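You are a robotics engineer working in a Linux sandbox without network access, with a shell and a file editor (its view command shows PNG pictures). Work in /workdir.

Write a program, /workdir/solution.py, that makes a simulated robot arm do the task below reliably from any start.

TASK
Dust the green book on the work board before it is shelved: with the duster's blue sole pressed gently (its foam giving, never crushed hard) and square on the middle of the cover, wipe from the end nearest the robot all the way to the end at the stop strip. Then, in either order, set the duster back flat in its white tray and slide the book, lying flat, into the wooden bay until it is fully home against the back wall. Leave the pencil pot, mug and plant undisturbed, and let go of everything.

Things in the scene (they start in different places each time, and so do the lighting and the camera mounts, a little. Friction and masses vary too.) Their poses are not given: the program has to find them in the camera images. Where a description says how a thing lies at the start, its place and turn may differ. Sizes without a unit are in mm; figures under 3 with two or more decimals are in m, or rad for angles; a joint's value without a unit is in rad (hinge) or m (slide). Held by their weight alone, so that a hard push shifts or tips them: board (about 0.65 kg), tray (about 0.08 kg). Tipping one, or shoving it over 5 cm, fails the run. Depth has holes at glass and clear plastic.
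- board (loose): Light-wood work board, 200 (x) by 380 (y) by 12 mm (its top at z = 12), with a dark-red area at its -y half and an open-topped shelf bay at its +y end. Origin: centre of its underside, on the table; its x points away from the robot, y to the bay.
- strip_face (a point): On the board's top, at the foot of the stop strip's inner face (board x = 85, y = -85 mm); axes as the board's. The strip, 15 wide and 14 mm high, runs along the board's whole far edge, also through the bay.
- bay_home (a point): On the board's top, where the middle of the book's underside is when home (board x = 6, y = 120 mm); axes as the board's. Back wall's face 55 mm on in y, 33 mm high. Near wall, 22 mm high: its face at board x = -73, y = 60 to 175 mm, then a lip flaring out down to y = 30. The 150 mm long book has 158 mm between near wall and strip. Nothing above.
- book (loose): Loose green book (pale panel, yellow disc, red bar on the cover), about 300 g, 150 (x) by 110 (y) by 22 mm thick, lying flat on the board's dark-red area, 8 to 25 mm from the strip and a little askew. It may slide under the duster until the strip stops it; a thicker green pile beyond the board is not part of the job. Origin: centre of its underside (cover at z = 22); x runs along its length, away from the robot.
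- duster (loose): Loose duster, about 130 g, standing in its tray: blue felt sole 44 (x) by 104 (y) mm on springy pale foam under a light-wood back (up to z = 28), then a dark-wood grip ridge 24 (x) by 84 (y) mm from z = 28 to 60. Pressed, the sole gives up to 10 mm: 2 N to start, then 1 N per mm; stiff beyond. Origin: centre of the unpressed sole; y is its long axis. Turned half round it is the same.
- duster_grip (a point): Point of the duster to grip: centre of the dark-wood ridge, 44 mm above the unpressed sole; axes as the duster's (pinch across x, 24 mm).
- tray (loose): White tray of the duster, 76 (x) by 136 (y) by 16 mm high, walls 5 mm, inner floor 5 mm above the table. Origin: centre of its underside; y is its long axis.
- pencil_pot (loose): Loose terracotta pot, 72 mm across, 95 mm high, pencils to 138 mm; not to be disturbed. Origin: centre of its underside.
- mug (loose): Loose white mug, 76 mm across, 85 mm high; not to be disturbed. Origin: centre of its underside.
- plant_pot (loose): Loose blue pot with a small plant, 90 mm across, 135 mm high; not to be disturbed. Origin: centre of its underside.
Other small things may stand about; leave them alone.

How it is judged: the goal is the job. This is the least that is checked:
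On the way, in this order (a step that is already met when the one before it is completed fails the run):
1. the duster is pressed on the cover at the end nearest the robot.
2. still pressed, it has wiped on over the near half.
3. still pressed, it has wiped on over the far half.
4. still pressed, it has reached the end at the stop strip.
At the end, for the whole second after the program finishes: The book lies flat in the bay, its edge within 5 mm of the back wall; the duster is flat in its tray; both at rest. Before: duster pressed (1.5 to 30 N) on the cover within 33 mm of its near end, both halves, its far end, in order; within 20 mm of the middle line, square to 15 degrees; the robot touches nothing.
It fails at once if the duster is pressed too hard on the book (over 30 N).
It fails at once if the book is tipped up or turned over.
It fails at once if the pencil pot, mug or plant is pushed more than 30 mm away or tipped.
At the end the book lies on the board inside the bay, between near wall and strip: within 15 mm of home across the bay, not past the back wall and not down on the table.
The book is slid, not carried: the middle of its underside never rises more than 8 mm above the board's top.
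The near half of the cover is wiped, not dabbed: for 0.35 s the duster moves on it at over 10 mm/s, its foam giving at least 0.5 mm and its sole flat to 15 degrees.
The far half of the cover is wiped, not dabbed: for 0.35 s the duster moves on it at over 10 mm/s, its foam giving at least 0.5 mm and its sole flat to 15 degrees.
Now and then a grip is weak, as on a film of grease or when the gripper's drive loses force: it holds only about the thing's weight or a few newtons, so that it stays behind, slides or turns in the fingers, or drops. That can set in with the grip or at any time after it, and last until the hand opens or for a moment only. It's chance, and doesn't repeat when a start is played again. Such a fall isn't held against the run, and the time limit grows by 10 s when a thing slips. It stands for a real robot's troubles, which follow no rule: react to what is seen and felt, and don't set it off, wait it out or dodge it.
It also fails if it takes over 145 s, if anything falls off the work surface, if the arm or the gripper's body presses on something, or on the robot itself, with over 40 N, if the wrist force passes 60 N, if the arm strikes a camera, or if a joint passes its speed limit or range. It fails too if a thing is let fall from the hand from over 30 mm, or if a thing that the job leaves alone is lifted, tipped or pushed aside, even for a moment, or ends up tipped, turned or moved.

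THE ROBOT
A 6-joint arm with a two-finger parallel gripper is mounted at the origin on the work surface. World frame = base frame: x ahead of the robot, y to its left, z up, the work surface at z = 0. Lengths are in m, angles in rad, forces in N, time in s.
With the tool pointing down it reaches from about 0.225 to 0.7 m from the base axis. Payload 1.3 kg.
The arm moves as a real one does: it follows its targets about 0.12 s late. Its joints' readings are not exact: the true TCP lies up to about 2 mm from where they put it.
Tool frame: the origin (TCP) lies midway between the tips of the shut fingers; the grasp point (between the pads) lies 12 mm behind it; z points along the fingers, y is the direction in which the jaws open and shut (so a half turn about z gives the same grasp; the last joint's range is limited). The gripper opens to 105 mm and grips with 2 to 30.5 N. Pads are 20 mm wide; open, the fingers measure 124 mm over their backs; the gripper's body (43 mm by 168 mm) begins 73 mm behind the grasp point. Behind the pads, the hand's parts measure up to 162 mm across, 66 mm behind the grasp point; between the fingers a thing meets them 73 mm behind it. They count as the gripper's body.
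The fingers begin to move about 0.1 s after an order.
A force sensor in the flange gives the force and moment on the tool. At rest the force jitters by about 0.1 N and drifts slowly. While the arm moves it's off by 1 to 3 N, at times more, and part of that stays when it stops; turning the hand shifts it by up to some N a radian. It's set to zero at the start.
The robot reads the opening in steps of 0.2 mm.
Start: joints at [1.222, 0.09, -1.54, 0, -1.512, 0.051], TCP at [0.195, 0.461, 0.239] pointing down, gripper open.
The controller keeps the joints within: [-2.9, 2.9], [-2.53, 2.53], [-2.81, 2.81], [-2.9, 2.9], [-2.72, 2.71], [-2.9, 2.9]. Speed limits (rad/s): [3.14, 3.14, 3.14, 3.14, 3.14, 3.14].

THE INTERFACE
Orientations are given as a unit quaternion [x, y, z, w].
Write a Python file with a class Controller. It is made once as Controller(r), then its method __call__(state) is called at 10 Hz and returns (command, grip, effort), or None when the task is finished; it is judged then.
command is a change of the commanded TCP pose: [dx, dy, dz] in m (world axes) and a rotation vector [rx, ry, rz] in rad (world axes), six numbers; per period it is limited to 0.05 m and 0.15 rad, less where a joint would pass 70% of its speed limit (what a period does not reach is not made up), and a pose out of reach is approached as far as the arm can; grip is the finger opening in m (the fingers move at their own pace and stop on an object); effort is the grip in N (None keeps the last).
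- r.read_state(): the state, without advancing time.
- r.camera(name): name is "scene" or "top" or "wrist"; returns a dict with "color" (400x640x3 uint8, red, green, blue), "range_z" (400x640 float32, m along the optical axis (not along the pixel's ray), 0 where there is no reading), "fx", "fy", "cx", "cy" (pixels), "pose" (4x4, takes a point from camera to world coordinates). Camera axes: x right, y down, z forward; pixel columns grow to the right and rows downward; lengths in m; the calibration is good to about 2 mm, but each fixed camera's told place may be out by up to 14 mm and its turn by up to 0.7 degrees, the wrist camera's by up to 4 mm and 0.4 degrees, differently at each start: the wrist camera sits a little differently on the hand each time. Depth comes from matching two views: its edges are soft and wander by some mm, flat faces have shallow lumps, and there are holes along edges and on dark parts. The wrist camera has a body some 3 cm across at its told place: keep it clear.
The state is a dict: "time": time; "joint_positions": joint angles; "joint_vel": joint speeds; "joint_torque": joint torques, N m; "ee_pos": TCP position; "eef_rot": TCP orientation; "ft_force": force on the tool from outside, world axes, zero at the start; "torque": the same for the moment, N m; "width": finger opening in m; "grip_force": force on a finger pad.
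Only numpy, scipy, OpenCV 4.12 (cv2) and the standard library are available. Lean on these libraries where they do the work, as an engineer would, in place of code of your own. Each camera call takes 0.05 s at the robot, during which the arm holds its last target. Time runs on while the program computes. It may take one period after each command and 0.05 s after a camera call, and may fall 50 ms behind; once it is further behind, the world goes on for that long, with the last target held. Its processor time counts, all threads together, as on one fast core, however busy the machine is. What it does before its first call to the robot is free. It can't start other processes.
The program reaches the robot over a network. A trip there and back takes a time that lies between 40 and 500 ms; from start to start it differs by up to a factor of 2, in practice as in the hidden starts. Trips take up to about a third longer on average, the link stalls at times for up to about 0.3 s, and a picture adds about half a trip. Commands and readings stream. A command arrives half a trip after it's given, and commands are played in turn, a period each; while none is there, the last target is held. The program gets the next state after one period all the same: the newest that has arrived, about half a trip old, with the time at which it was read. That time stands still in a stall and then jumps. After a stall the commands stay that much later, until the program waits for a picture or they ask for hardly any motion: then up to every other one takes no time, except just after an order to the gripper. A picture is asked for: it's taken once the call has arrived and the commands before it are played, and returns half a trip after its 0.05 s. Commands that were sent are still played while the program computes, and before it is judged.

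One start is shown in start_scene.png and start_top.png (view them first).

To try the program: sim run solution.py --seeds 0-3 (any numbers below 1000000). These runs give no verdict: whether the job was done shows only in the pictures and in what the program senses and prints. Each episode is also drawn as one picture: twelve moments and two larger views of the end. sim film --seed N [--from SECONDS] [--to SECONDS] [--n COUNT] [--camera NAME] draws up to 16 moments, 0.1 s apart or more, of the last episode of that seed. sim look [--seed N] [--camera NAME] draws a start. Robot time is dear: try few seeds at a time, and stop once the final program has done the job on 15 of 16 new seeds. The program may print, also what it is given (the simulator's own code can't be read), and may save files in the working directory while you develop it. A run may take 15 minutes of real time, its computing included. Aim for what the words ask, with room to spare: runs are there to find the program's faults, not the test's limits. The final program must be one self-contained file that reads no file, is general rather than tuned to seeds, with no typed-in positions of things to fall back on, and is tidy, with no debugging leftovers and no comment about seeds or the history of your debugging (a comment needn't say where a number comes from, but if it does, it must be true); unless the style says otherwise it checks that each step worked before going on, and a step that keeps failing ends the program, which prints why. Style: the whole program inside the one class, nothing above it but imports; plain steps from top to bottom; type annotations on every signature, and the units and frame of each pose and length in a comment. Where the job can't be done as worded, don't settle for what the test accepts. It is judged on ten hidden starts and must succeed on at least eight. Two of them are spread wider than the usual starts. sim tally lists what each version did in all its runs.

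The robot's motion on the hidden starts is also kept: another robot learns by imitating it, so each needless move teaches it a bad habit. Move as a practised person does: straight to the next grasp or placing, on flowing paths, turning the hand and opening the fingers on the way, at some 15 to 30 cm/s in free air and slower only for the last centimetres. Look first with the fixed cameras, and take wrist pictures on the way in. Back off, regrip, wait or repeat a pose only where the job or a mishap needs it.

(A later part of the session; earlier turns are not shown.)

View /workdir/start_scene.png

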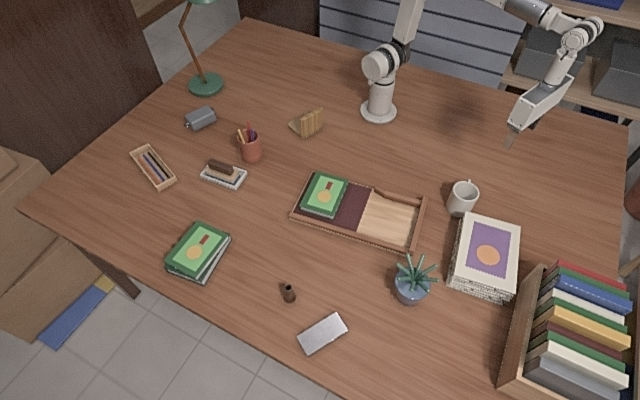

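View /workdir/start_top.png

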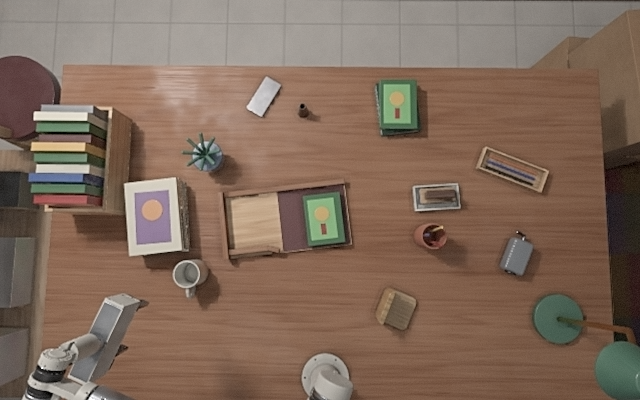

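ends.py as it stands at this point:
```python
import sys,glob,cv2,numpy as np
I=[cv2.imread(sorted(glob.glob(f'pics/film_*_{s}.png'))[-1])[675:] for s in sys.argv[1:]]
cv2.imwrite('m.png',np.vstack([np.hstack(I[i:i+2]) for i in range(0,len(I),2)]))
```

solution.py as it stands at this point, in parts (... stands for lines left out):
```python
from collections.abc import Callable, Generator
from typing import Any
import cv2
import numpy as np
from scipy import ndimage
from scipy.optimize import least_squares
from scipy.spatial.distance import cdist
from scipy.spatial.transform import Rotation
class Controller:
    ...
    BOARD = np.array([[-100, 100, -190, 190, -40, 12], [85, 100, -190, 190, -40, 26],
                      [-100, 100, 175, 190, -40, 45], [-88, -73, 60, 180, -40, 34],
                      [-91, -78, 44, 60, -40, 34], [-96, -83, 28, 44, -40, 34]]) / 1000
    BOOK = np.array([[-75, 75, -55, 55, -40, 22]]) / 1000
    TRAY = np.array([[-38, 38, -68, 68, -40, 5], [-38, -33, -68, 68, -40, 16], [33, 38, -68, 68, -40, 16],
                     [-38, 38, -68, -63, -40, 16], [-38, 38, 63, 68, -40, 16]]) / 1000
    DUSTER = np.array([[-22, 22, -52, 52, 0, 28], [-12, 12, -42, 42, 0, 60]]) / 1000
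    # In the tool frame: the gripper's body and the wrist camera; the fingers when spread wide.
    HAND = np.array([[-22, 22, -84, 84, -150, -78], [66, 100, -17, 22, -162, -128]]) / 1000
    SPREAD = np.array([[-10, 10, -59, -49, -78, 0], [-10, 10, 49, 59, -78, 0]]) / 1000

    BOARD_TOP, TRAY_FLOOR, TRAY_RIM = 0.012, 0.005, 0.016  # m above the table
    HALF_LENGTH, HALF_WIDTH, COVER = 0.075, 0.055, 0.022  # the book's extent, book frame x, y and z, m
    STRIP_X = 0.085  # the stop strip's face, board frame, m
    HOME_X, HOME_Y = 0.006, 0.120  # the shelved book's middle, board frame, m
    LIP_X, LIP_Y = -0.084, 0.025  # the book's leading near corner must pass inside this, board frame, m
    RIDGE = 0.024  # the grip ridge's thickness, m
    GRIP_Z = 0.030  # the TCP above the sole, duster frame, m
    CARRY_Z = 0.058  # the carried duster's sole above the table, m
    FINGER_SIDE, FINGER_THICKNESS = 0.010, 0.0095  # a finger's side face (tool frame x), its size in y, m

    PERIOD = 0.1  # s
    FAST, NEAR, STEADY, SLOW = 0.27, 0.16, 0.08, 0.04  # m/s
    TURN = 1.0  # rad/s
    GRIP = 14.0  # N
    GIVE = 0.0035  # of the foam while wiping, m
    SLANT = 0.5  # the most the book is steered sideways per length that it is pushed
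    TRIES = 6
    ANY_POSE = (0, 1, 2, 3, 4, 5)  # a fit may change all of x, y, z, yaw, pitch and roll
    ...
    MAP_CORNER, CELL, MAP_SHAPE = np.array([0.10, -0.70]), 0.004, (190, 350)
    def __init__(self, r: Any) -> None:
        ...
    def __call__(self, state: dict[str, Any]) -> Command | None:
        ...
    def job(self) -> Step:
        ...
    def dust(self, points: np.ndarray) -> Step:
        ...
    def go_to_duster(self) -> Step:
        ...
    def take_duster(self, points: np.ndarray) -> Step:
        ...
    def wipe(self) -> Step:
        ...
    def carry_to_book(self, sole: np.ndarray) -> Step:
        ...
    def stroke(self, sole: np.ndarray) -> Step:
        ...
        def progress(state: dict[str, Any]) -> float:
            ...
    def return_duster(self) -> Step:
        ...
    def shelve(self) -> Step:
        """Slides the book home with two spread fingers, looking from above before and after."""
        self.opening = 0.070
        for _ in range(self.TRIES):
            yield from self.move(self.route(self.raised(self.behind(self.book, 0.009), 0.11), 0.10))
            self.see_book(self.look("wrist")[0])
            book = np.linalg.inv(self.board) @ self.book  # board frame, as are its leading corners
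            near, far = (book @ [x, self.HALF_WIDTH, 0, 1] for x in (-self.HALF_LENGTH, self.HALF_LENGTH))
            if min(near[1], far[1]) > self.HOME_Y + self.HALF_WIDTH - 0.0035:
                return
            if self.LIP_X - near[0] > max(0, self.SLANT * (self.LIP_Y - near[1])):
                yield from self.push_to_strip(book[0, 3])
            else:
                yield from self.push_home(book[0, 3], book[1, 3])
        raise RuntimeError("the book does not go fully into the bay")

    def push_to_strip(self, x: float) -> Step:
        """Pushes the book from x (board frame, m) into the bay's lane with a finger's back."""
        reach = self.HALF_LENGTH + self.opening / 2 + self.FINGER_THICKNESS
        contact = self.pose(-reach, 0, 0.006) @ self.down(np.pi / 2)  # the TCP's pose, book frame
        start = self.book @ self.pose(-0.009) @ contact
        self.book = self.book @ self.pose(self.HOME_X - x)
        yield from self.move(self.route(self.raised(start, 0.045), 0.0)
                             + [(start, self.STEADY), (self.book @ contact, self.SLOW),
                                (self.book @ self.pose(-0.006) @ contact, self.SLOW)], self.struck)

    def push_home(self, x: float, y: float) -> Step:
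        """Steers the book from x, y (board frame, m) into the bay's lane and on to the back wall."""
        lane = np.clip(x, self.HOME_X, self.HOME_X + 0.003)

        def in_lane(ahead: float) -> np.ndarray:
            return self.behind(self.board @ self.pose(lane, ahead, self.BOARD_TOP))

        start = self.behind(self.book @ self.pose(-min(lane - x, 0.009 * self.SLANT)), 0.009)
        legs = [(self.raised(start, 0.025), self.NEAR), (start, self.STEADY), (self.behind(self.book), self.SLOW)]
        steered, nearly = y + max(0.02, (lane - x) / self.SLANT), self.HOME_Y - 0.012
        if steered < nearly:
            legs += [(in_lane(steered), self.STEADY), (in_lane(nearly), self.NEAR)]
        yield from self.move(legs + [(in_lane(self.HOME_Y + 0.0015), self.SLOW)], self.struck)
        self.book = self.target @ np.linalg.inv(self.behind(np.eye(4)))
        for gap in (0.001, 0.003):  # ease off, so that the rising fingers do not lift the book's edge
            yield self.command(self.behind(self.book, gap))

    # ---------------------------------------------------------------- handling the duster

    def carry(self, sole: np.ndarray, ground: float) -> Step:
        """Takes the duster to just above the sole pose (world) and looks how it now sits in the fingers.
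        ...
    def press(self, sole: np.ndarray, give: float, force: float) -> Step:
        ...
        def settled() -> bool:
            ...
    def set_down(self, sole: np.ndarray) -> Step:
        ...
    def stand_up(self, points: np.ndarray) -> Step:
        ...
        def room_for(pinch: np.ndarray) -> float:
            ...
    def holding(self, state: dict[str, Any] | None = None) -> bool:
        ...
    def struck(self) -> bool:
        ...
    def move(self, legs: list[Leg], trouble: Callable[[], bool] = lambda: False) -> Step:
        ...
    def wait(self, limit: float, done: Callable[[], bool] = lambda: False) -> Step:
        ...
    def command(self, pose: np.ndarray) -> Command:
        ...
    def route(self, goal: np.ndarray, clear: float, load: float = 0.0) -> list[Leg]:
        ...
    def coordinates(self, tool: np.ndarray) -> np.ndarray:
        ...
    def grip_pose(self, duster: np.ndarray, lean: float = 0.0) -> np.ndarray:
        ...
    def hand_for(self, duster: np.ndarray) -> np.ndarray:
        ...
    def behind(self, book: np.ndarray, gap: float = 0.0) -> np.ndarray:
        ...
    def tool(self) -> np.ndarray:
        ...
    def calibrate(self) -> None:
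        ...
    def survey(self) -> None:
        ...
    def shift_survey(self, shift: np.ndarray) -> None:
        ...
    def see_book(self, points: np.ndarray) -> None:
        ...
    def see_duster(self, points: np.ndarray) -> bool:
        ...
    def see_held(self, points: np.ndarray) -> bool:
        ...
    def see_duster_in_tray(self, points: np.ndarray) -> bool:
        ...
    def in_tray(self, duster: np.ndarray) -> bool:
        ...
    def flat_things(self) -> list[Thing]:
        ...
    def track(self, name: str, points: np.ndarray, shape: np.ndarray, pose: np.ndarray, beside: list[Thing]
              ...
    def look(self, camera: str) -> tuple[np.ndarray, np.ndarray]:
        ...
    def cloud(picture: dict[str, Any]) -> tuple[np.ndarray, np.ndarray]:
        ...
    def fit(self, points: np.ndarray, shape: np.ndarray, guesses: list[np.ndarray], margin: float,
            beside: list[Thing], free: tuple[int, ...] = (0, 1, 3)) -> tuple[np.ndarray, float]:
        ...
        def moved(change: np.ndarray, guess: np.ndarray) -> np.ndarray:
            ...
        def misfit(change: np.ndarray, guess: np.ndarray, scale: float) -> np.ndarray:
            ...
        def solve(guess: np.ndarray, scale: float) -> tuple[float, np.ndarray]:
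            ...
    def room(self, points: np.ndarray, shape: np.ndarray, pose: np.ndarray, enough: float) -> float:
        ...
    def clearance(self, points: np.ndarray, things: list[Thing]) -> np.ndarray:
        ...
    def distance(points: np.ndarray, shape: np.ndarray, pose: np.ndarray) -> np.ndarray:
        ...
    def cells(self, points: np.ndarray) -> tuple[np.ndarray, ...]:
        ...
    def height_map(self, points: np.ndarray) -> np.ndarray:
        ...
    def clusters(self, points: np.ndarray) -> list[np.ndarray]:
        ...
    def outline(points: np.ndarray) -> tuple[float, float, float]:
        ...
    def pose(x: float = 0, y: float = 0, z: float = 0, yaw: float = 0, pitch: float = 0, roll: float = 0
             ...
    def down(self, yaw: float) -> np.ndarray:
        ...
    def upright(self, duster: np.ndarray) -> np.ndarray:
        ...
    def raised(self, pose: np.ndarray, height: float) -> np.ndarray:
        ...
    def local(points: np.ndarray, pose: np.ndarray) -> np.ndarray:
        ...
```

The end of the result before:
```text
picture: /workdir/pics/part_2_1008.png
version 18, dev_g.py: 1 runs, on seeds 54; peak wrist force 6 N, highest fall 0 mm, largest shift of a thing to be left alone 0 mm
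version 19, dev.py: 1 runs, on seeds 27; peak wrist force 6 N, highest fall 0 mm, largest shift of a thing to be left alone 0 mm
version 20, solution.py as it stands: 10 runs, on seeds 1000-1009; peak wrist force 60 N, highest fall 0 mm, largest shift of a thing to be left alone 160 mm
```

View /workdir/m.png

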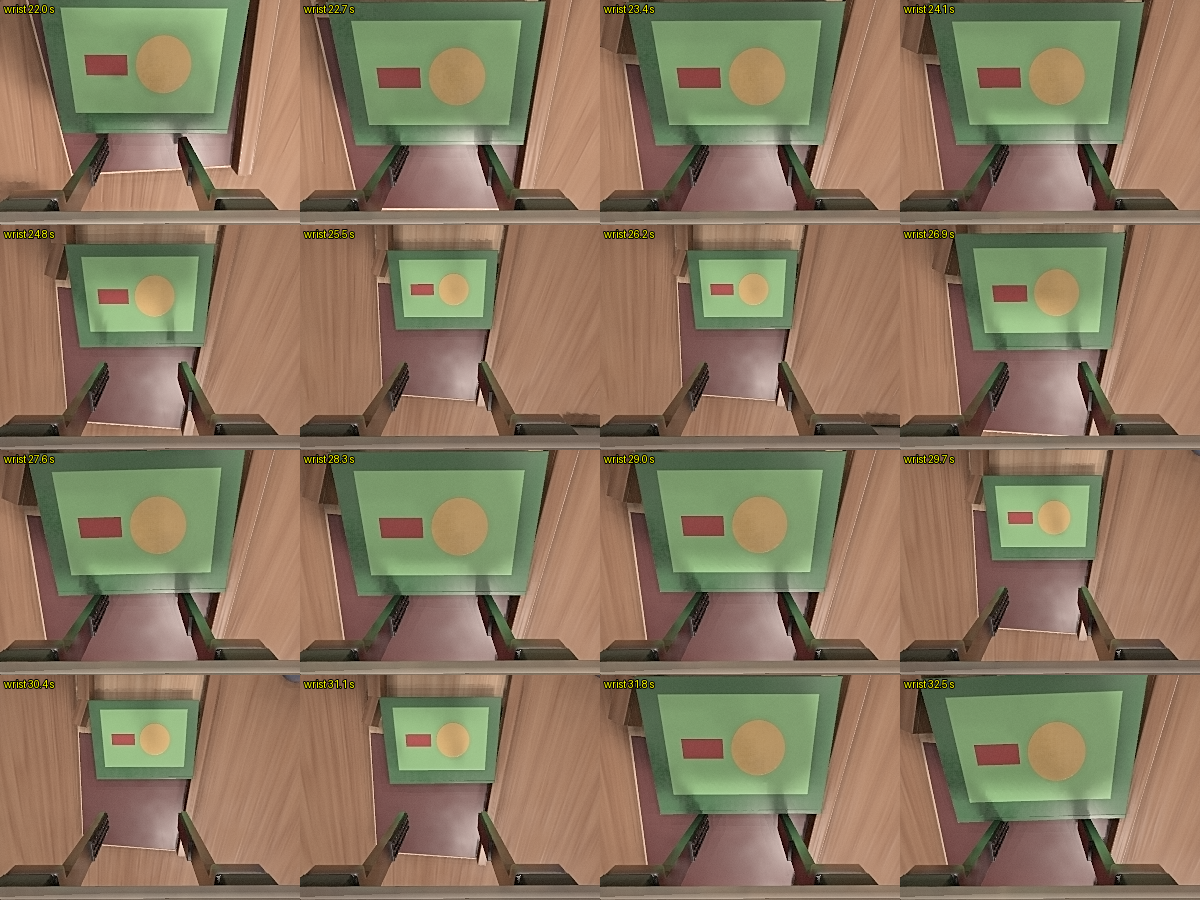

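```bash
cd /workdir; python3 - <<'E'
s=open('solution.py').read()
def rep(a,b):
    global s
    assert s.count(a)==1,a
    s=s.replace(a,b)
rep('''    HOME_X, HOME_Y = 0.006, 0.120  # the shelved book's middle, board frame, m
    LIP_X, LIP_Y = -0.084, 0.025  # the book's leading near corner must pass inside this, board frame, m
''','''    LANE_X, HOME_Y = 0.011, 0.120  # the book's middle when lightly against the strip, and home; board frame, m
    # The book's leading near corner catches on the lip's tip and on the near wall's end, so it is
    # to pass on the strip's side of these points (board frame x, y, m).
    GATES = ((-0.082, 0.025), (-0.066, 0.058))
''')
rep('''            if self.LIP_X - near[0] > max(0, self.SLANT * (self.LIP_Y - near[1])):
''','''            if any(near[1] < y and x - near[0] > self.SLANT * (y - near[1]) for x, y in self.GATES):
''')
rep("from x (board frame, m) into the bay's lane with a finger's back","from x (board frame, m) against the strip with a finger's back")
rep("self.pose(self.HOME_X - x)","self.pose(self.LANE_X - x)")
a=s.index("    def push_home"); b=s.index("        self.book = self.target @ np.linalg.inv(self.behind")
s=s[:a]+'''    def push_home(self, x: float, y: float) -> Step:
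        """Steers the book from x, y (board frame, m) onto the strip and along that to the back wall."""
        aside = max(0.0, self.LANE_X - x)
        # As gentle a slant as reaches the strip before the book's leading edge is level with the lip.
        run = max(0.02, aside / self.SLANT, self.GATES[0][1] - self.HALF_WIDTH - y)

        def in_lane(ahead: float) -> np.ndarray:
            return self.behind(self.board @ self.pose(self.LANE_X, ahead, self.BOARD_TOP))

        start = self.behind(self.book @ self.pose(-0.009 * aside / run), 0.009)
        legs = [(self.raised(start, 0.025), self.NEAR), (start, self.STEADY), (self.behind(self.book), self.SLOW)]
        nearly = self.HOME_Y - 0.012
        if y + run < nearly:
            legs += [(in_lane(y + run), self.STEADY), (in_lane(nearly), self.NEAR)]
        yield from self.move(legs + [(in_lane(self.HOME_Y + 0.0015), self.SLOW)], self.struck)
'''+s[b:]
open('solution.py','w').write(s)
E
cat > inj3.txt <<'E'
_Log = Controller
class Controller(_Log):
    def job(s):
        s.calibrate(); s.survey(); yield from s.shelve()
    def command(s,pose):
        if getattr(s,'armed',0):
            b=s.target@np.linalg.inv(s.behind(np.eye(4))); l=np.linalg.inv(s.board)@b
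            if l[1,3]>-0.004 and l[2,3]<.014:
                s.armed=0; keep=s.board,s.book; s.book=b; print('   MID cmd',s.show(l)); s.see_book(s.look('wrist')[0])
                print('   CORNER',((np.linalg.inv(s.board)@s.book)@[-.075,.055,0,1])[:2].round(4)*1e3); s.board,s.book=keep
        return super().command(pose)
    def push_home(s,*a):
        s.armed=1; return super().push_home(*a)
E
cat solution.py wrap.txt inj3.txt > dev_h.py; sim run dev_h.py --seeds 1008,0,35,14,2,38 | grep -v "^ *[DBkT][01]\.\|pic\|^ *$\|mount\|pkl"
```

```text
seed 1008: ran (13.31 s, 1.02 s of it while the program computed)
  peaks (forces smoothed over 0.04 s; joint_speed as a share of its limit): {'wrist_N': 2.98, 'joint_speed': 0.29}
  printed:
       board moved [ 0.2 -2.   0. ] [-0.2  0.   0. ]  book in board [ -5.6 -78.1  12. ] [-4.5  0.   0. ] None
       board moved [-10.5  -6.    0. ] [-0.  0.  0.]  book in board [ -6.8 -77.6  12. ] [-3.5  0.   0. ] None
       MID cmd [11.  -2.9 12. ] [-0. -0. -0.]
       board moved [ 0.1 -1.   0. ] [0.2 0.  0. ]  book in board [ 11.5 -15.9  12. ] [ 0. -0. -0.] None
       CORNER [-63.6  39. ]
       board moved [1.9 0.8 0. ] [0. 0. 0.]  book in board [  9.9 120.8  12. ] [ 0.2  0.  -0. ] None
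seed 0: ran (16.84 s, 1.18 s of it while the program computed)
  peaks (forces smoothed over 0.04 s; joint_speed as a share of its limit): {'wrist_N': 2.65, 'joint_speed': 0.24}
  printed:
       board moved [2.1 0.2 0. ] [-0.1  0.   0. ]  book in board [-12.1 -35.7  12. ] [1.7 0.  0. ] None
       board moved [-9.2 -1.7  0. ] [1. 0. 0.]  book in board [-12.8 -36.8  12. ] [1.9 0.  0. ] None
       TO STRIP
       board moved [-0.1  0.5  0. ] [-0.1  0.   0. ]  book in board [  7.8 -35.7  12. ] [1.7 0.  0. ] None
       MID cmd [10.9 -0.7 12. ] [ 0.1 -0.   0. ]
       board moved [-0.1  0.2  0. ] [0.3 0.  0. ]  book in board [ 10.2 -14.5  12. ] [ 0.3  0.  -0. ] None
       CORNER [-65.1  40. ]
       board moved [0.8 0.9 0. ] [0.1 0.  0. ]  book in board [ 10.8 119.1  12. ] [ 0.1  0.  -0. ] None
seed 35: ran (17.02 s, 0.91 s of it while the program computed)
  peaks (forces smoothed over 0.04 s; joint_speed as a share of its limit): {'wrist_N': 4.78, 'joint_speed': 0.3}
  printed:
       board moved [-0.4 14.   0. ] [-0.3  0.   0. ]  book in board [-14.  -97.7  12. ] [3.6 0.  0. ] None
       board moved [1.  1.5 0. ] [-0.1  0.   0. ]  book in board [-14.  -94.6  12. ] [2.7 0.  0. ] None
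       MID cmd [11.  -2.8 12. ] [-0. -0. -0.]
       board moved [0.1 6.  0. ] [0. 0. 0.]  book in board [  9.9 -17.   12. ] [-0. -0.  0.] None
       CORNER [-65.  38.]
       board moved [1.3 6.4 0. ] [-0.  0.  0.]  book in board [  9.3 115.9  12. ] [ 0.2  0.  -0. ] None
       MID cmd [  8.8 109.3  13.4] [ 0.2 -0.   0. ]
       board moved [-0.4 -6.3  0. ] [-0.1  0.   0. ]  book in board [  7.6 116.8  13.4] [-0. -0.  0.] None
       CORNER [-67.3 171.8]
       board moved [0.3 0.9 0. ] [0. 0. 0.]  book in board [ 10.5 119.9  12. ] [ 0.5  0.  -0. ] None
seed 14: ran (13.77 s, 1.08 s of it while the program computed)
  peaks (forces smoothed over 0.04 s; joint_speed as a share of its limit): {'wrist_N': 3.49, 'joint_speed': 0.26}
  printed:
       board moved [-0.3  0.6  0. ] [-0.3  0.   0. ]  book in board [-11.3 -64.3  12. ] [3.2 0.  0. ] None
       board moved [  0.2 -14.7   0. ] [-0.4  0.   0. ]  book in board [-11.6 -63.5  12. ] [1.6 0.  0. ] None
       MID cmd [10.7 -2.5 12. ] [ 0. -0.  0.]
       board moved [-0.5 -0.5  0. ] [0.1 0.  0. ]  book in board [ 10.4 -14.4  12. ] [ 0.  0. -0.] None
       CORNER [-64.7  40.6]
       board moved [2.9 3.5 0. ] [0.1 0.  0. ]  book in board [ 10.3 118.7  12. ] [-0.3 -0.   0. ] None
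seed 2: ran (11.47 s, 0.54 s of it while the program computed)
  peaks (forces smoothed over 0.04 s; joint_speed as a share of its limit): {'wrist_N': 3.12, 'joint_speed': 0.26}
  printed:
       board moved [0.6 0.8 0. ] [-0.1  0.   0. ]  book in board [ -6.9 -41.2  12. ] [-3.8  0.   0. ] None
       board moved [-3.5 -0.3  0. ] [0.2 0.  0. ]  book in board [ -6.2 -41.3  12. ] [-3.1  0.   0. ] None
       MID cmd [10.  -0.5 12. ] [-0.2 -0.  -0. ]
       board moved [-0.4  1.1  0. ] [0.1 0.  0. ]  book in board [  7.6 -12.7  12. ] [-0.8 -0.   0. ] None
       CORNER [-66.6  43.3]
       board moved [0.4 1.6 0. ] [0. 0. 0.]  book in board [ 11.9 121.   12. ] [-0.3 -0.   0. ] None
seed 38: ran (14.02 s, 0.57 s of it while the program computed)
  peaks (forces smoothed over 0.04 s; joint_speed as a share of its limit): {'wrist_N': 3.67, 'joint_speed': 0.24}
  printed:
       board moved [ 0.  -2.3  0. ] [0.4 0.  0. ]  book in board [   2.  -100.9   12. ] [0.1 0.  0. ] None
       board moved [-0.2 -2.2  0. ] [0.3 0.  0. ]  book in board [   2.9 -100.1   12. ] [-0.3  0.   0. ] None
       MID cmd [11.  -3.5 12. ] [-0. -0. -0.]
       board moved [-0.2 -1.4  0. ] [0.2 0.  0. ]  book in board [  9.8 -18.   12. ] [-0.7  0.   0. ] None
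       CORNER [-64.4  37.9]
       board moved [0.2 0.6 0. ] [-0.1  0.   0. ]  book in board [ 10.8 120.9  12. ] [ 0.1  0.  -0. ] None
6 run
```

```bash
cd /workdir; cat > chk2.py <<'E'
import pickle,glob,sys,numpy as np,time
np.set_printoptions(suppress=True,precision=1,linewidth=200)
exec(open('solution.py').read())
for fn in sorted(glob.glob('data/run*')):
    L=pickle.load(open(fn,'rb')); P=L['pics']
    if P[0][0]!='wrist': continue
    class F:
        k=0
        def read_state(s): return P[s.k][2]
        def camera(s,n): return P[s.k][1]
    f=F(); c=Controller(f); c.calibrate(); f.k=1
    of=c.fit; B=[]
    def fit(*a):
        o=of(*a)
        if a[1] is c.BOARD: B.append(o[0])
        return o
    c.fit=fit; t=time.process_time(); c.survey(); t=time.process_time()-t
    pts=c.look('top')[0]; b=c.board
    for i in range(4): b=of(pts,c.BOARD,[b],.015,[(c.BOOK,c.book)])[0]
    print(fn[-10:-4],np.array([(np.linalg.inv(b)@x)[1,3]*1e3 for x in B]),(np.linalg.inv(c.board)@c.book)[:2,3]*1e3,round(t,1))
E
OPENBLAS_NUM_THREADS=1 python3 chk2.py
```

```text
845772 [ 0.7  0.2 -0.9] [-10.1 -64.8] 0.4
847318 [-1.5 -0.6 -0.8] [ -6.6 -39.5] 0.4
849258 [ 0.1  0.2 -0.2] [ -2.4 -28.2] 0.3
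851951 [ 0.4 -0.  -0. ] [-10.1 -64.2] 0.4
283018 [-0.2  0.2  0.1] [-11.8 -64.1] 0.4
283636 [ 1.7  0.1 -0.6] [   2.  -100.9] 0.4
285150 [-13.7  -0.2   0.3] [-14.  -97.7] 0.4
424543 [ 0.3 -0.1  0.2] [   2.  -102.5] 0.4
459266 [ 1.8 -0.4 -0.3] [-13.2 -87.1] 0.4
517069 [ 1.1  0.2 -0.2] [-14.1 -88.6] 0.4
728266 [ 0. -0. -0.] [-13.  -87.2] 0.4
796937 [ 3.3 -0.1 -0. ] [-10.7 -40.2] 0.4
906104 [-0.4 -0.2 -0. ] [-12.6 -42.2] 0.4
952121 [-0.1 -0.1 -0.3] [-10.4 -80.2] 0.4
000666 [-0.4 -0.2 -0. ] [-12.6 -42.2] 0.4
046759 [-0.1 -0.1 -0.3] [-10.4 -80.2] 0.4
108151 [ 0.5  0.3 -0. ] [-11.6 -40.7] 0.4
129888 [-0.1 -0.1 -0.3] [-10.4 -80.2] 0.4
300971 [-0.6  0.3  0.1] [-12.  -41.1] 0.5
345534 [-0.1 -0.1 -0.3] [-10.4 -80.2] 0.4
450676 [ 1.1 -0.3 -0. ] [-13.2 -87.1] 0.4
487259 [-0.3 -0.2  0.3] [ -4.3 -18.8] 0.4
748274 [ 2.4 -0.5  0.5] [ -5.6 -78.1] 0.4
749473 [-0.3  0.1  0.3] [-11.3 -64.3] 0.4
751225 [-13.7  -0.2   0.3] [-14.  -97.7] 0.4
752882 [-0.5  0.1 -0.3] [-12.1 -35.7] 0.4
761207 [-0.1 -0.2  0.7] [ -6.9 -41.2] 0.4
762878 [ 1.7  0.1 -0.6] [   2.  -100.9] 0.4
```

```bash
cd /workdir; python3 - <<'E'
s=open('solution.py').read()
def rep(a,b):
    global s
    assert s.count(a)==1,a
    s=s.replace(a,b)
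rep('''            if any(near[1] < y and x - near[0] > self.SLANT * (y - near[1]) for x, y in self.GATES):
''','''            if np.linalg.norm(self.board[:2, 3] - placed) > 0.03:
                raise RuntimeError("the book jams and takes the board along")
            ahead = [(x, y) for x, y in self.GATES if near[1] < y + 0.006]
            if any(x - near[0] > self.SLANT * max(0, y - near[1]) for x, y in ahead):
''')
rep('''        self.opening = 0.070
''','''        self.opening = 0.070
        placed = self.board[:2, 3]  # world x and y, m
''')
open('solution.py','w').write(s)
E
awk 'length>118' solution.py; sim run solution.py --seeds 2000-2007 | grep -v drawn; python3 ends.py $(seq 2000 2007); sim tally | tail -1
```

View /workdir/m.png

```text
seed 2000: ran (28.87 s, 1.18 s of it while the program computed)
  peaks (forces smoothed over 0.04 s; joint_speed as a share of its limit): {'wrist_N': 5.84, 'joint_speed': 0.4}
  printed:
    Done: the book is dusted and shelved.
seed 2001: ran (30.97 s, 1.29 s of it while the program computed)
  peaks (forces smoothed over 0.04 s; joint_speed as a share of its limit): {'wrist_N': 7.02, 'joint_speed': 0.29}
  printed:
    Done: the book is dusted and shelved.
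seed 2002: ran (30.07 s, 1.23 s of it while the program computed)
  peaks (forces smoothed over 0.04 s; joint_speed as a share of its limit): {'wrist_N': 6.57, 'joint_speed': 0.31}
  printed:
    Done: the book is dusted and shelved.
seed 2003: ran (29.38 s, 0.82 s of it while the program computed)
  peaks (forces smoothed over 0.04 s; joint_speed as a share of its limit): {'wrist_N': 6.41, 'joint_speed': 0.29}
  printed:
    Done: the book is dusted and shelved.
seed 2004: ran (26.3 s, 1.02 s of it while the program computed)
  peaks (forces smoothed over 0.04 s; joint_speed as a share of its limit): {'wrist_N': 6.91, 'joint_speed': 0.24}
  printed:
    Done: the book is dusted and shelved.
seed 2005: ran (30.95 s, 1.48 s of it while the program computed)
  peaks (forces smoothed over 0.04 s; joint_speed as a share of its limit): {'wrist_N': 6.4, 'joint_speed': 0.29}
  printed:
    Done: the book is dusted and shelved.
seed 2006: ran (27.22 s, 0.98 s of it while the program computed)
  peaks (forces smoothed over 0.04 s; joint_speed as a share of its limit): {'wrist_N': 6.17, 'joint_speed': 0.26}
  printed:
    Done: the book is dusted and shelved.
seed 2007: ran (31.22 s, 1.4 s of it while the program computed)
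  peaks (forces smoothed over 0.04 s; joint_speed as a share of its limit): {'wrist_N': 5.01, 'joint_speed': 0.27}
  printed:
    Done: the book is dusted and shelved.
8 run
version 22, solution.py as it stands: 8 runs, on seeds 2000-2007; peak wrist force 7 N, highest fall 0 mm, largest shift of a thing to be left alone 0 mm
```

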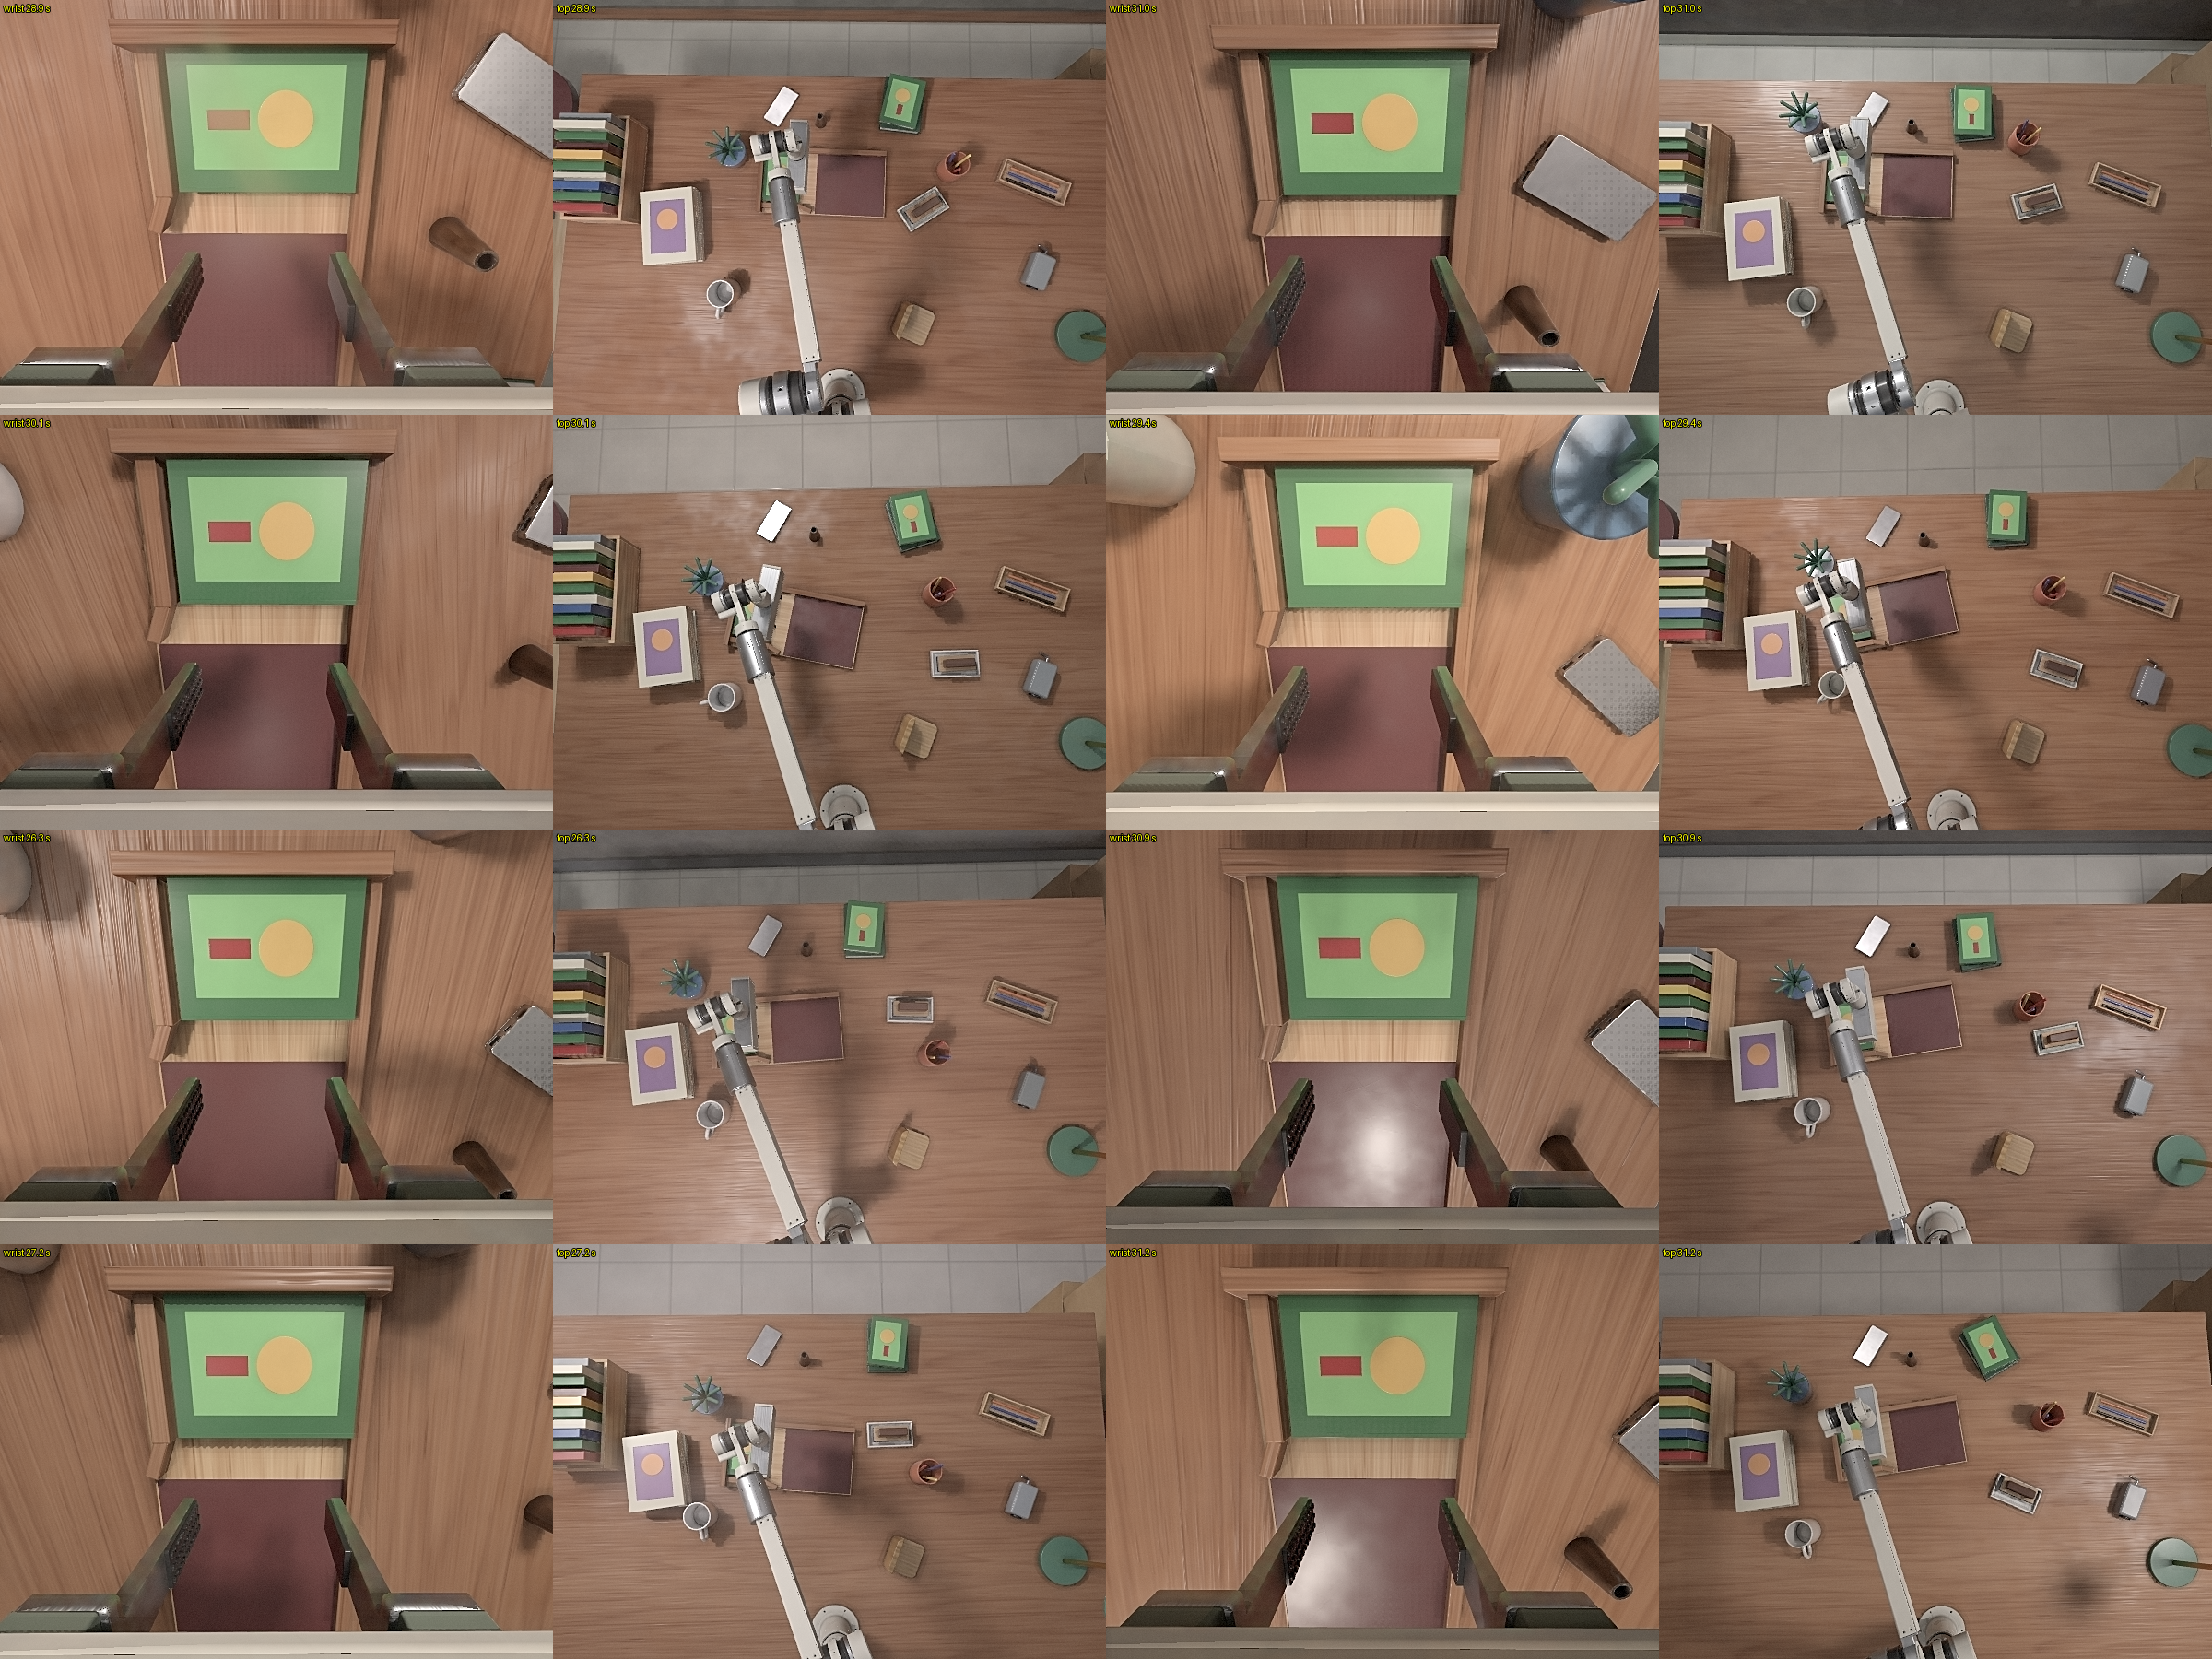

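```bash
cd /workdir; sim run solution.py --seeds 2008-2015 | grep -v drawn; python3 ends.py $(seq 2008 2015); sim tally
```

View /workdir/m.png

```text
seed 2008: ran (30.65 s, 1.44 s of it while the program computed)
  peaks (forces smoothed over 0.04 s; joint_speed as a share of its limit): {'wrist_N': 6.48, 'joint_speed': 0.29}
  printed:
    Done: the book is dusted and shelved.
seed 2009: ran (31.72 s, 1.21 s of it while the program computed)
  peaks (forces smoothed over 0.04 s; joint_speed as a share of its limit): {'wrist_N': 6.24, 'joint_speed': 0.27}
  printed:
    Done: the book is dusted and shelved.
seed 2010: ran (28.09 s, 1.32 s of it while the program computed)
  peaks (forces smoothed over 0.04 s; joint_speed as a share of its limit): {'wrist_N': 6.18, 'joint_speed': 0.29}
  printed:
    Done: the book is dusted and shelved.
seed 2011: ran (30.47 s, 1.38 s of it while the program computed)
  peaks (forces smoothed over 0.04 s; joint_speed as a share of its limit): {'wrist_N': 6.72, 'joint_speed': 0.25}
  printed:
    Done: the book is dusted and shelved.
seed 2012: ran (31.47 s, 1.54 s of it while the program computed)
  peaks (forces smoothed over 0.04 s; joint_speed as a share of its limit): {'wrist_N': 7.35, 'joint_speed': 0.3}
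  printed:
    Done: the book is dusted and shelved.
seed 2013: ran (27.61 s, 0.49 s of it while the program computed)
  peaks (forces smoothed over 0.04 s; joint_speed as a share of its limit): {'wrist_N': 7.0, 'joint_speed': 0.25}
  printed:
    Done: the book is dusted and shelved.
seed 2014: ran (28.42 s, 1.38 s of it while the program computed)
  peaks (forces smoothed over 0.04 s; joint_speed as a share of its limit): {'wrist_N': 6.53, 'joint_speed': 0.36}
  printed:
    Done: the book is dusted and shelved.
seed 2015: ran (29.31 s, 1.16 s of it while the program computed)
  peaks (forces smoothed over 0.04 s; joint_speed as a share of its limit): {'wrist_N': 5.9, 'joint_speed': 0.36}
  printed:
    Done: the book is dusted and shelved.
8 run
versions 1-10: 17 runs
version 11, dev_f.py: 1 runs, on seeds 1; peak wrist force 7 N, highest fall 30 mm, largest shift of a thing to be left alone 0 mm
version 12, dev_e.py: 1 runs, on seeds 7; peak wrist force 6 N, highest fall 0 mm, largest shift of a thing to be left alone 0 mm
version 13, dev_f.py: 1 runs, on seeds 1; peak wrist force 6 N, highest fall 0 mm, largest shift of a thing to be left alone 0 mm
version 14, dev_e.py: 1 runs, on seeds 7; peak wrist force 21 N, highest fall 3 mm, largest shift of a thing to be left alone 0 mm
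version 15, dev_f.py: 1 runs, on seeds 1; peak wrist force 13 N, highest fall 2 mm, largest shift of a thing to be left alone 0 mm
version 16, dev_e.py: 1 runs, on seeds 7; peak wrist force 2 N, highest fall 3 mm, largest shift of a thing to be left alone 0 mm
version 17, dev_f.py: 1 runs, on seeds 1; peak wrist force 2 N, highest fall 4 mm, largest shift of a thing to be left alone 0 mm
version 18, dev_g.py: 1 runs, on seeds 54; peak wrist force 6 N, highest fall 0 mm, largest shift of a thing to be left alone 0 mm
version 19, dev.py: 1 runs, on seeds 27; peak wrist force 6 N, highest fall 0 mm, largest shift of a thing to be left alone 0 mm
version 20, solution.py: 10 runs, on seeds 1000-1009; peak wrist force 60 N, highest fall 0 mm, largest shift of a thing to be left alone 160 mm
version 21, dev_h.py: 6 runs, on seeds 0,2,14,35,38,1008; peak wrist force 5 N, highest fall 0 mm, largest shift of a thing to be left alone 0 mm
version 22, solution.py as it stands: 16 runs, on seeds 2000-2015; peak wrist force 7 N, highest fall 0 mm, largest shift of a thing to be left alone 0 mm
```

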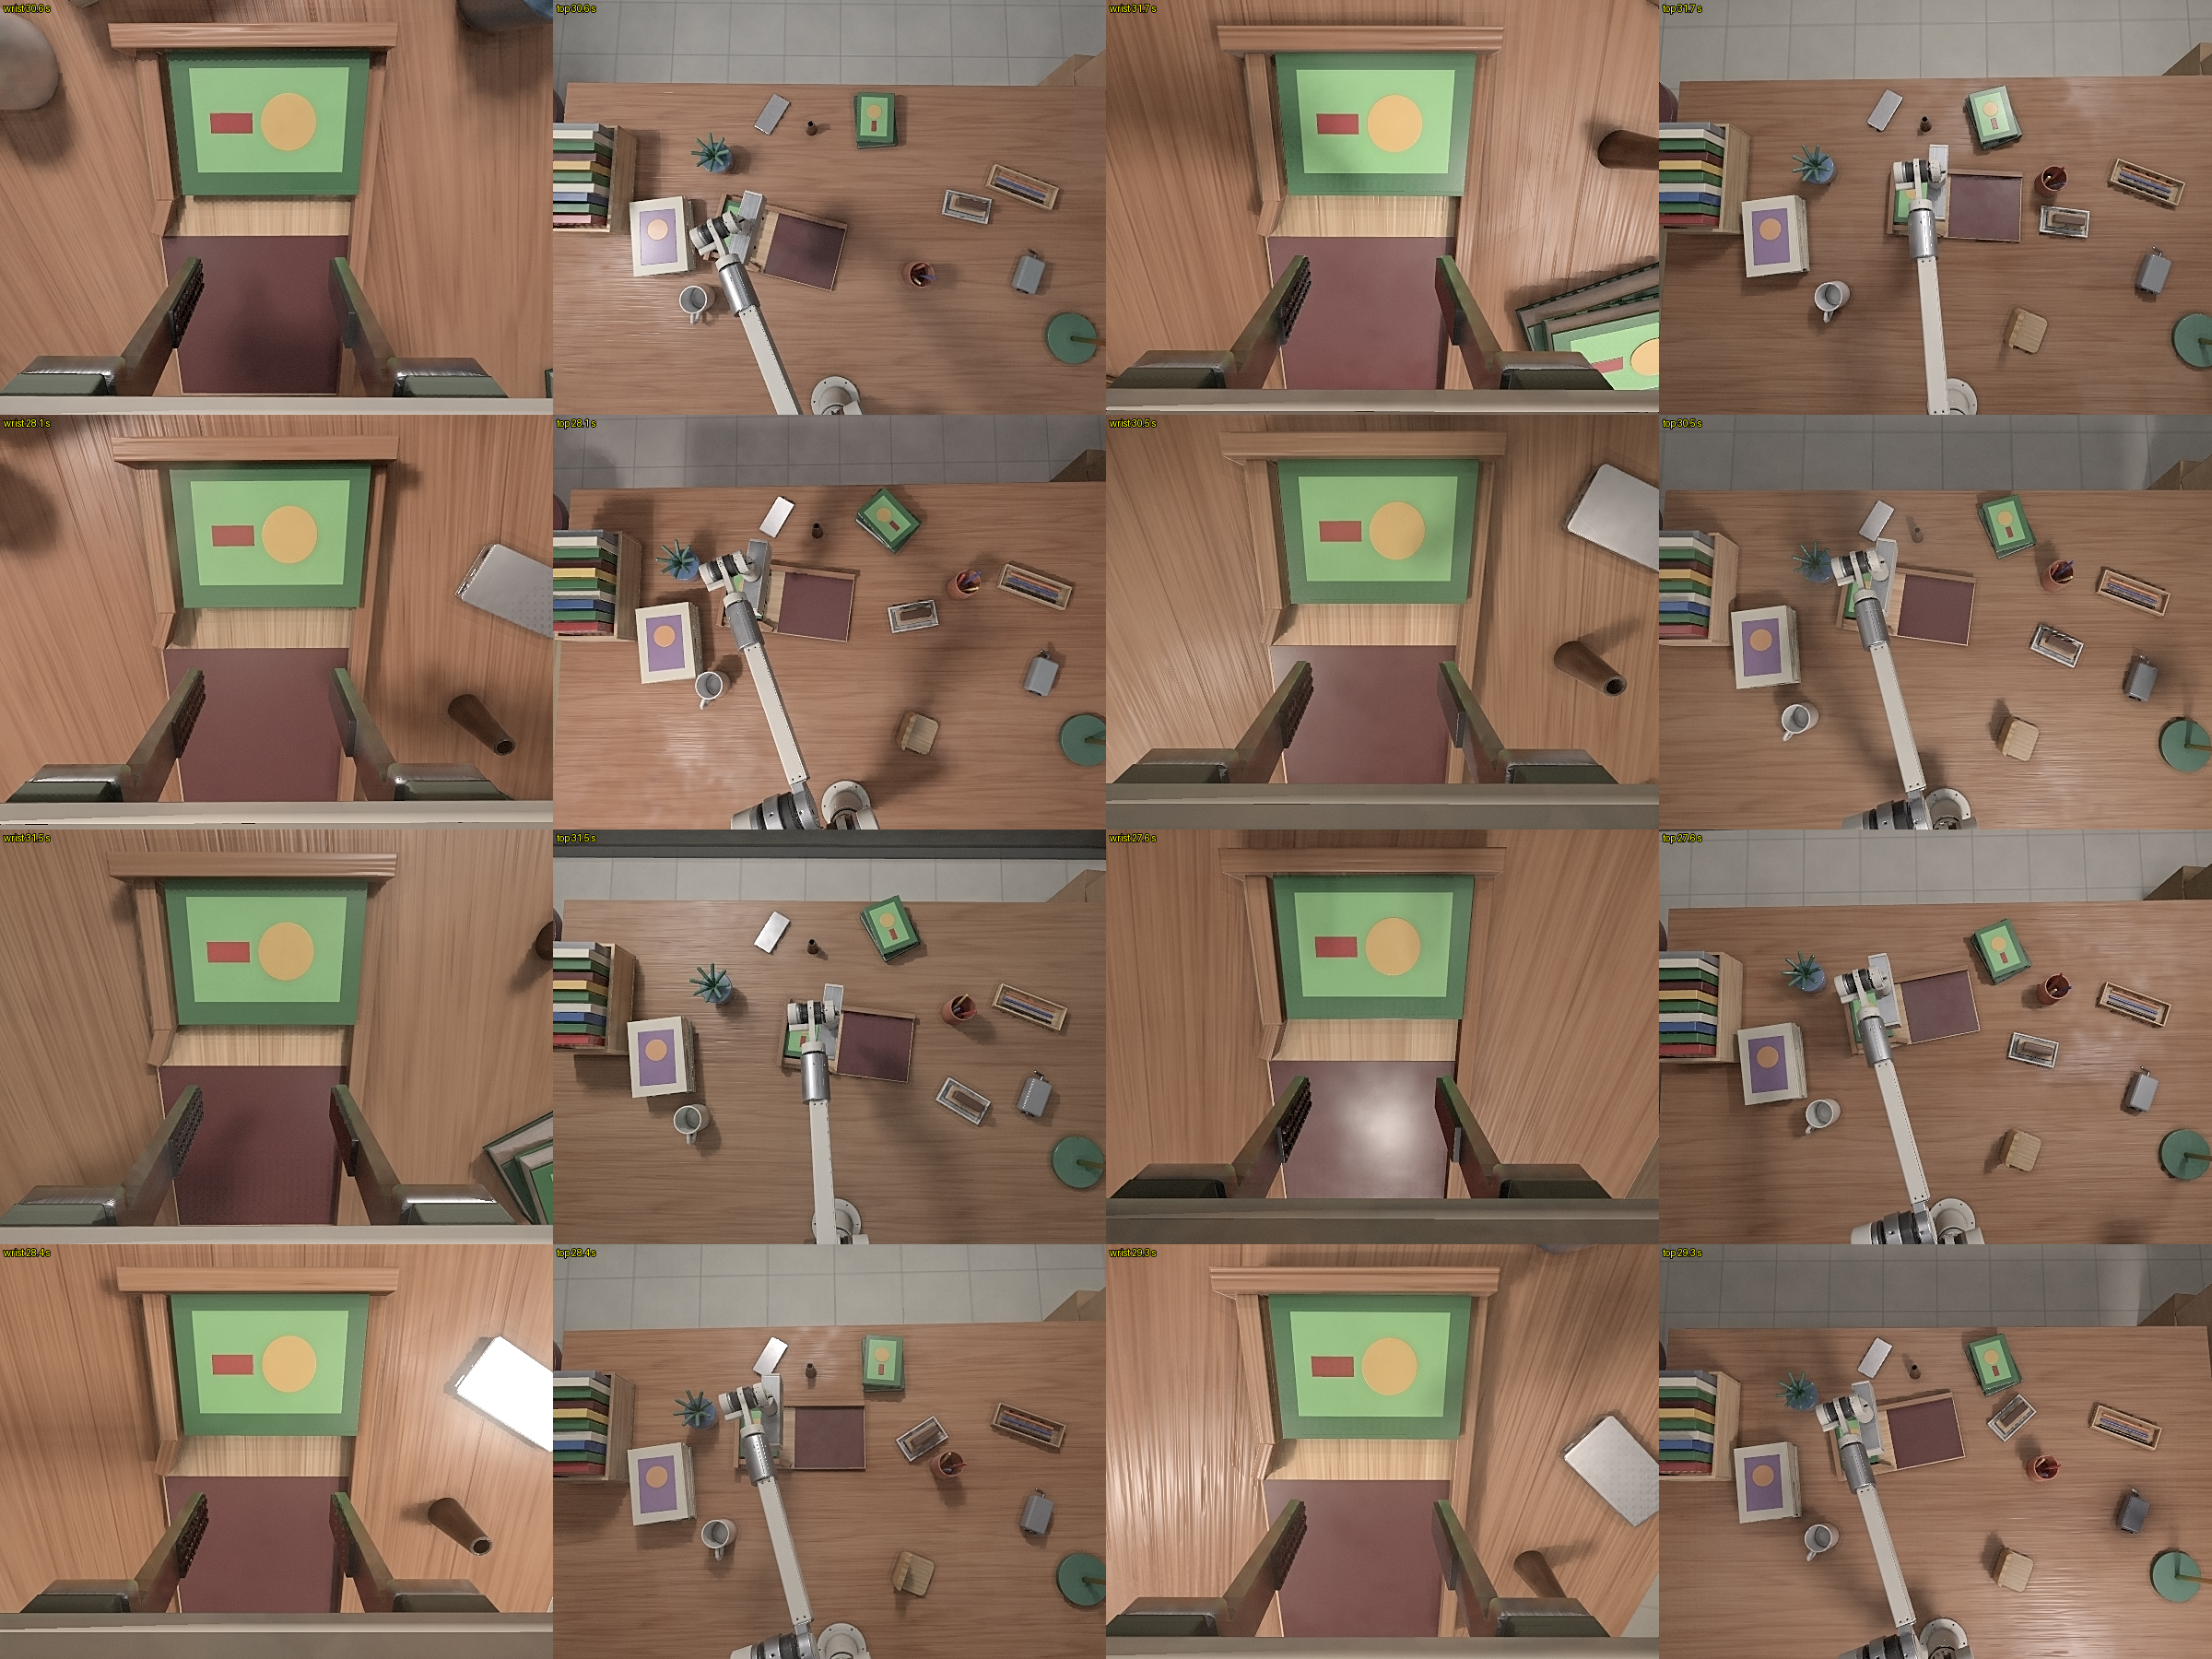

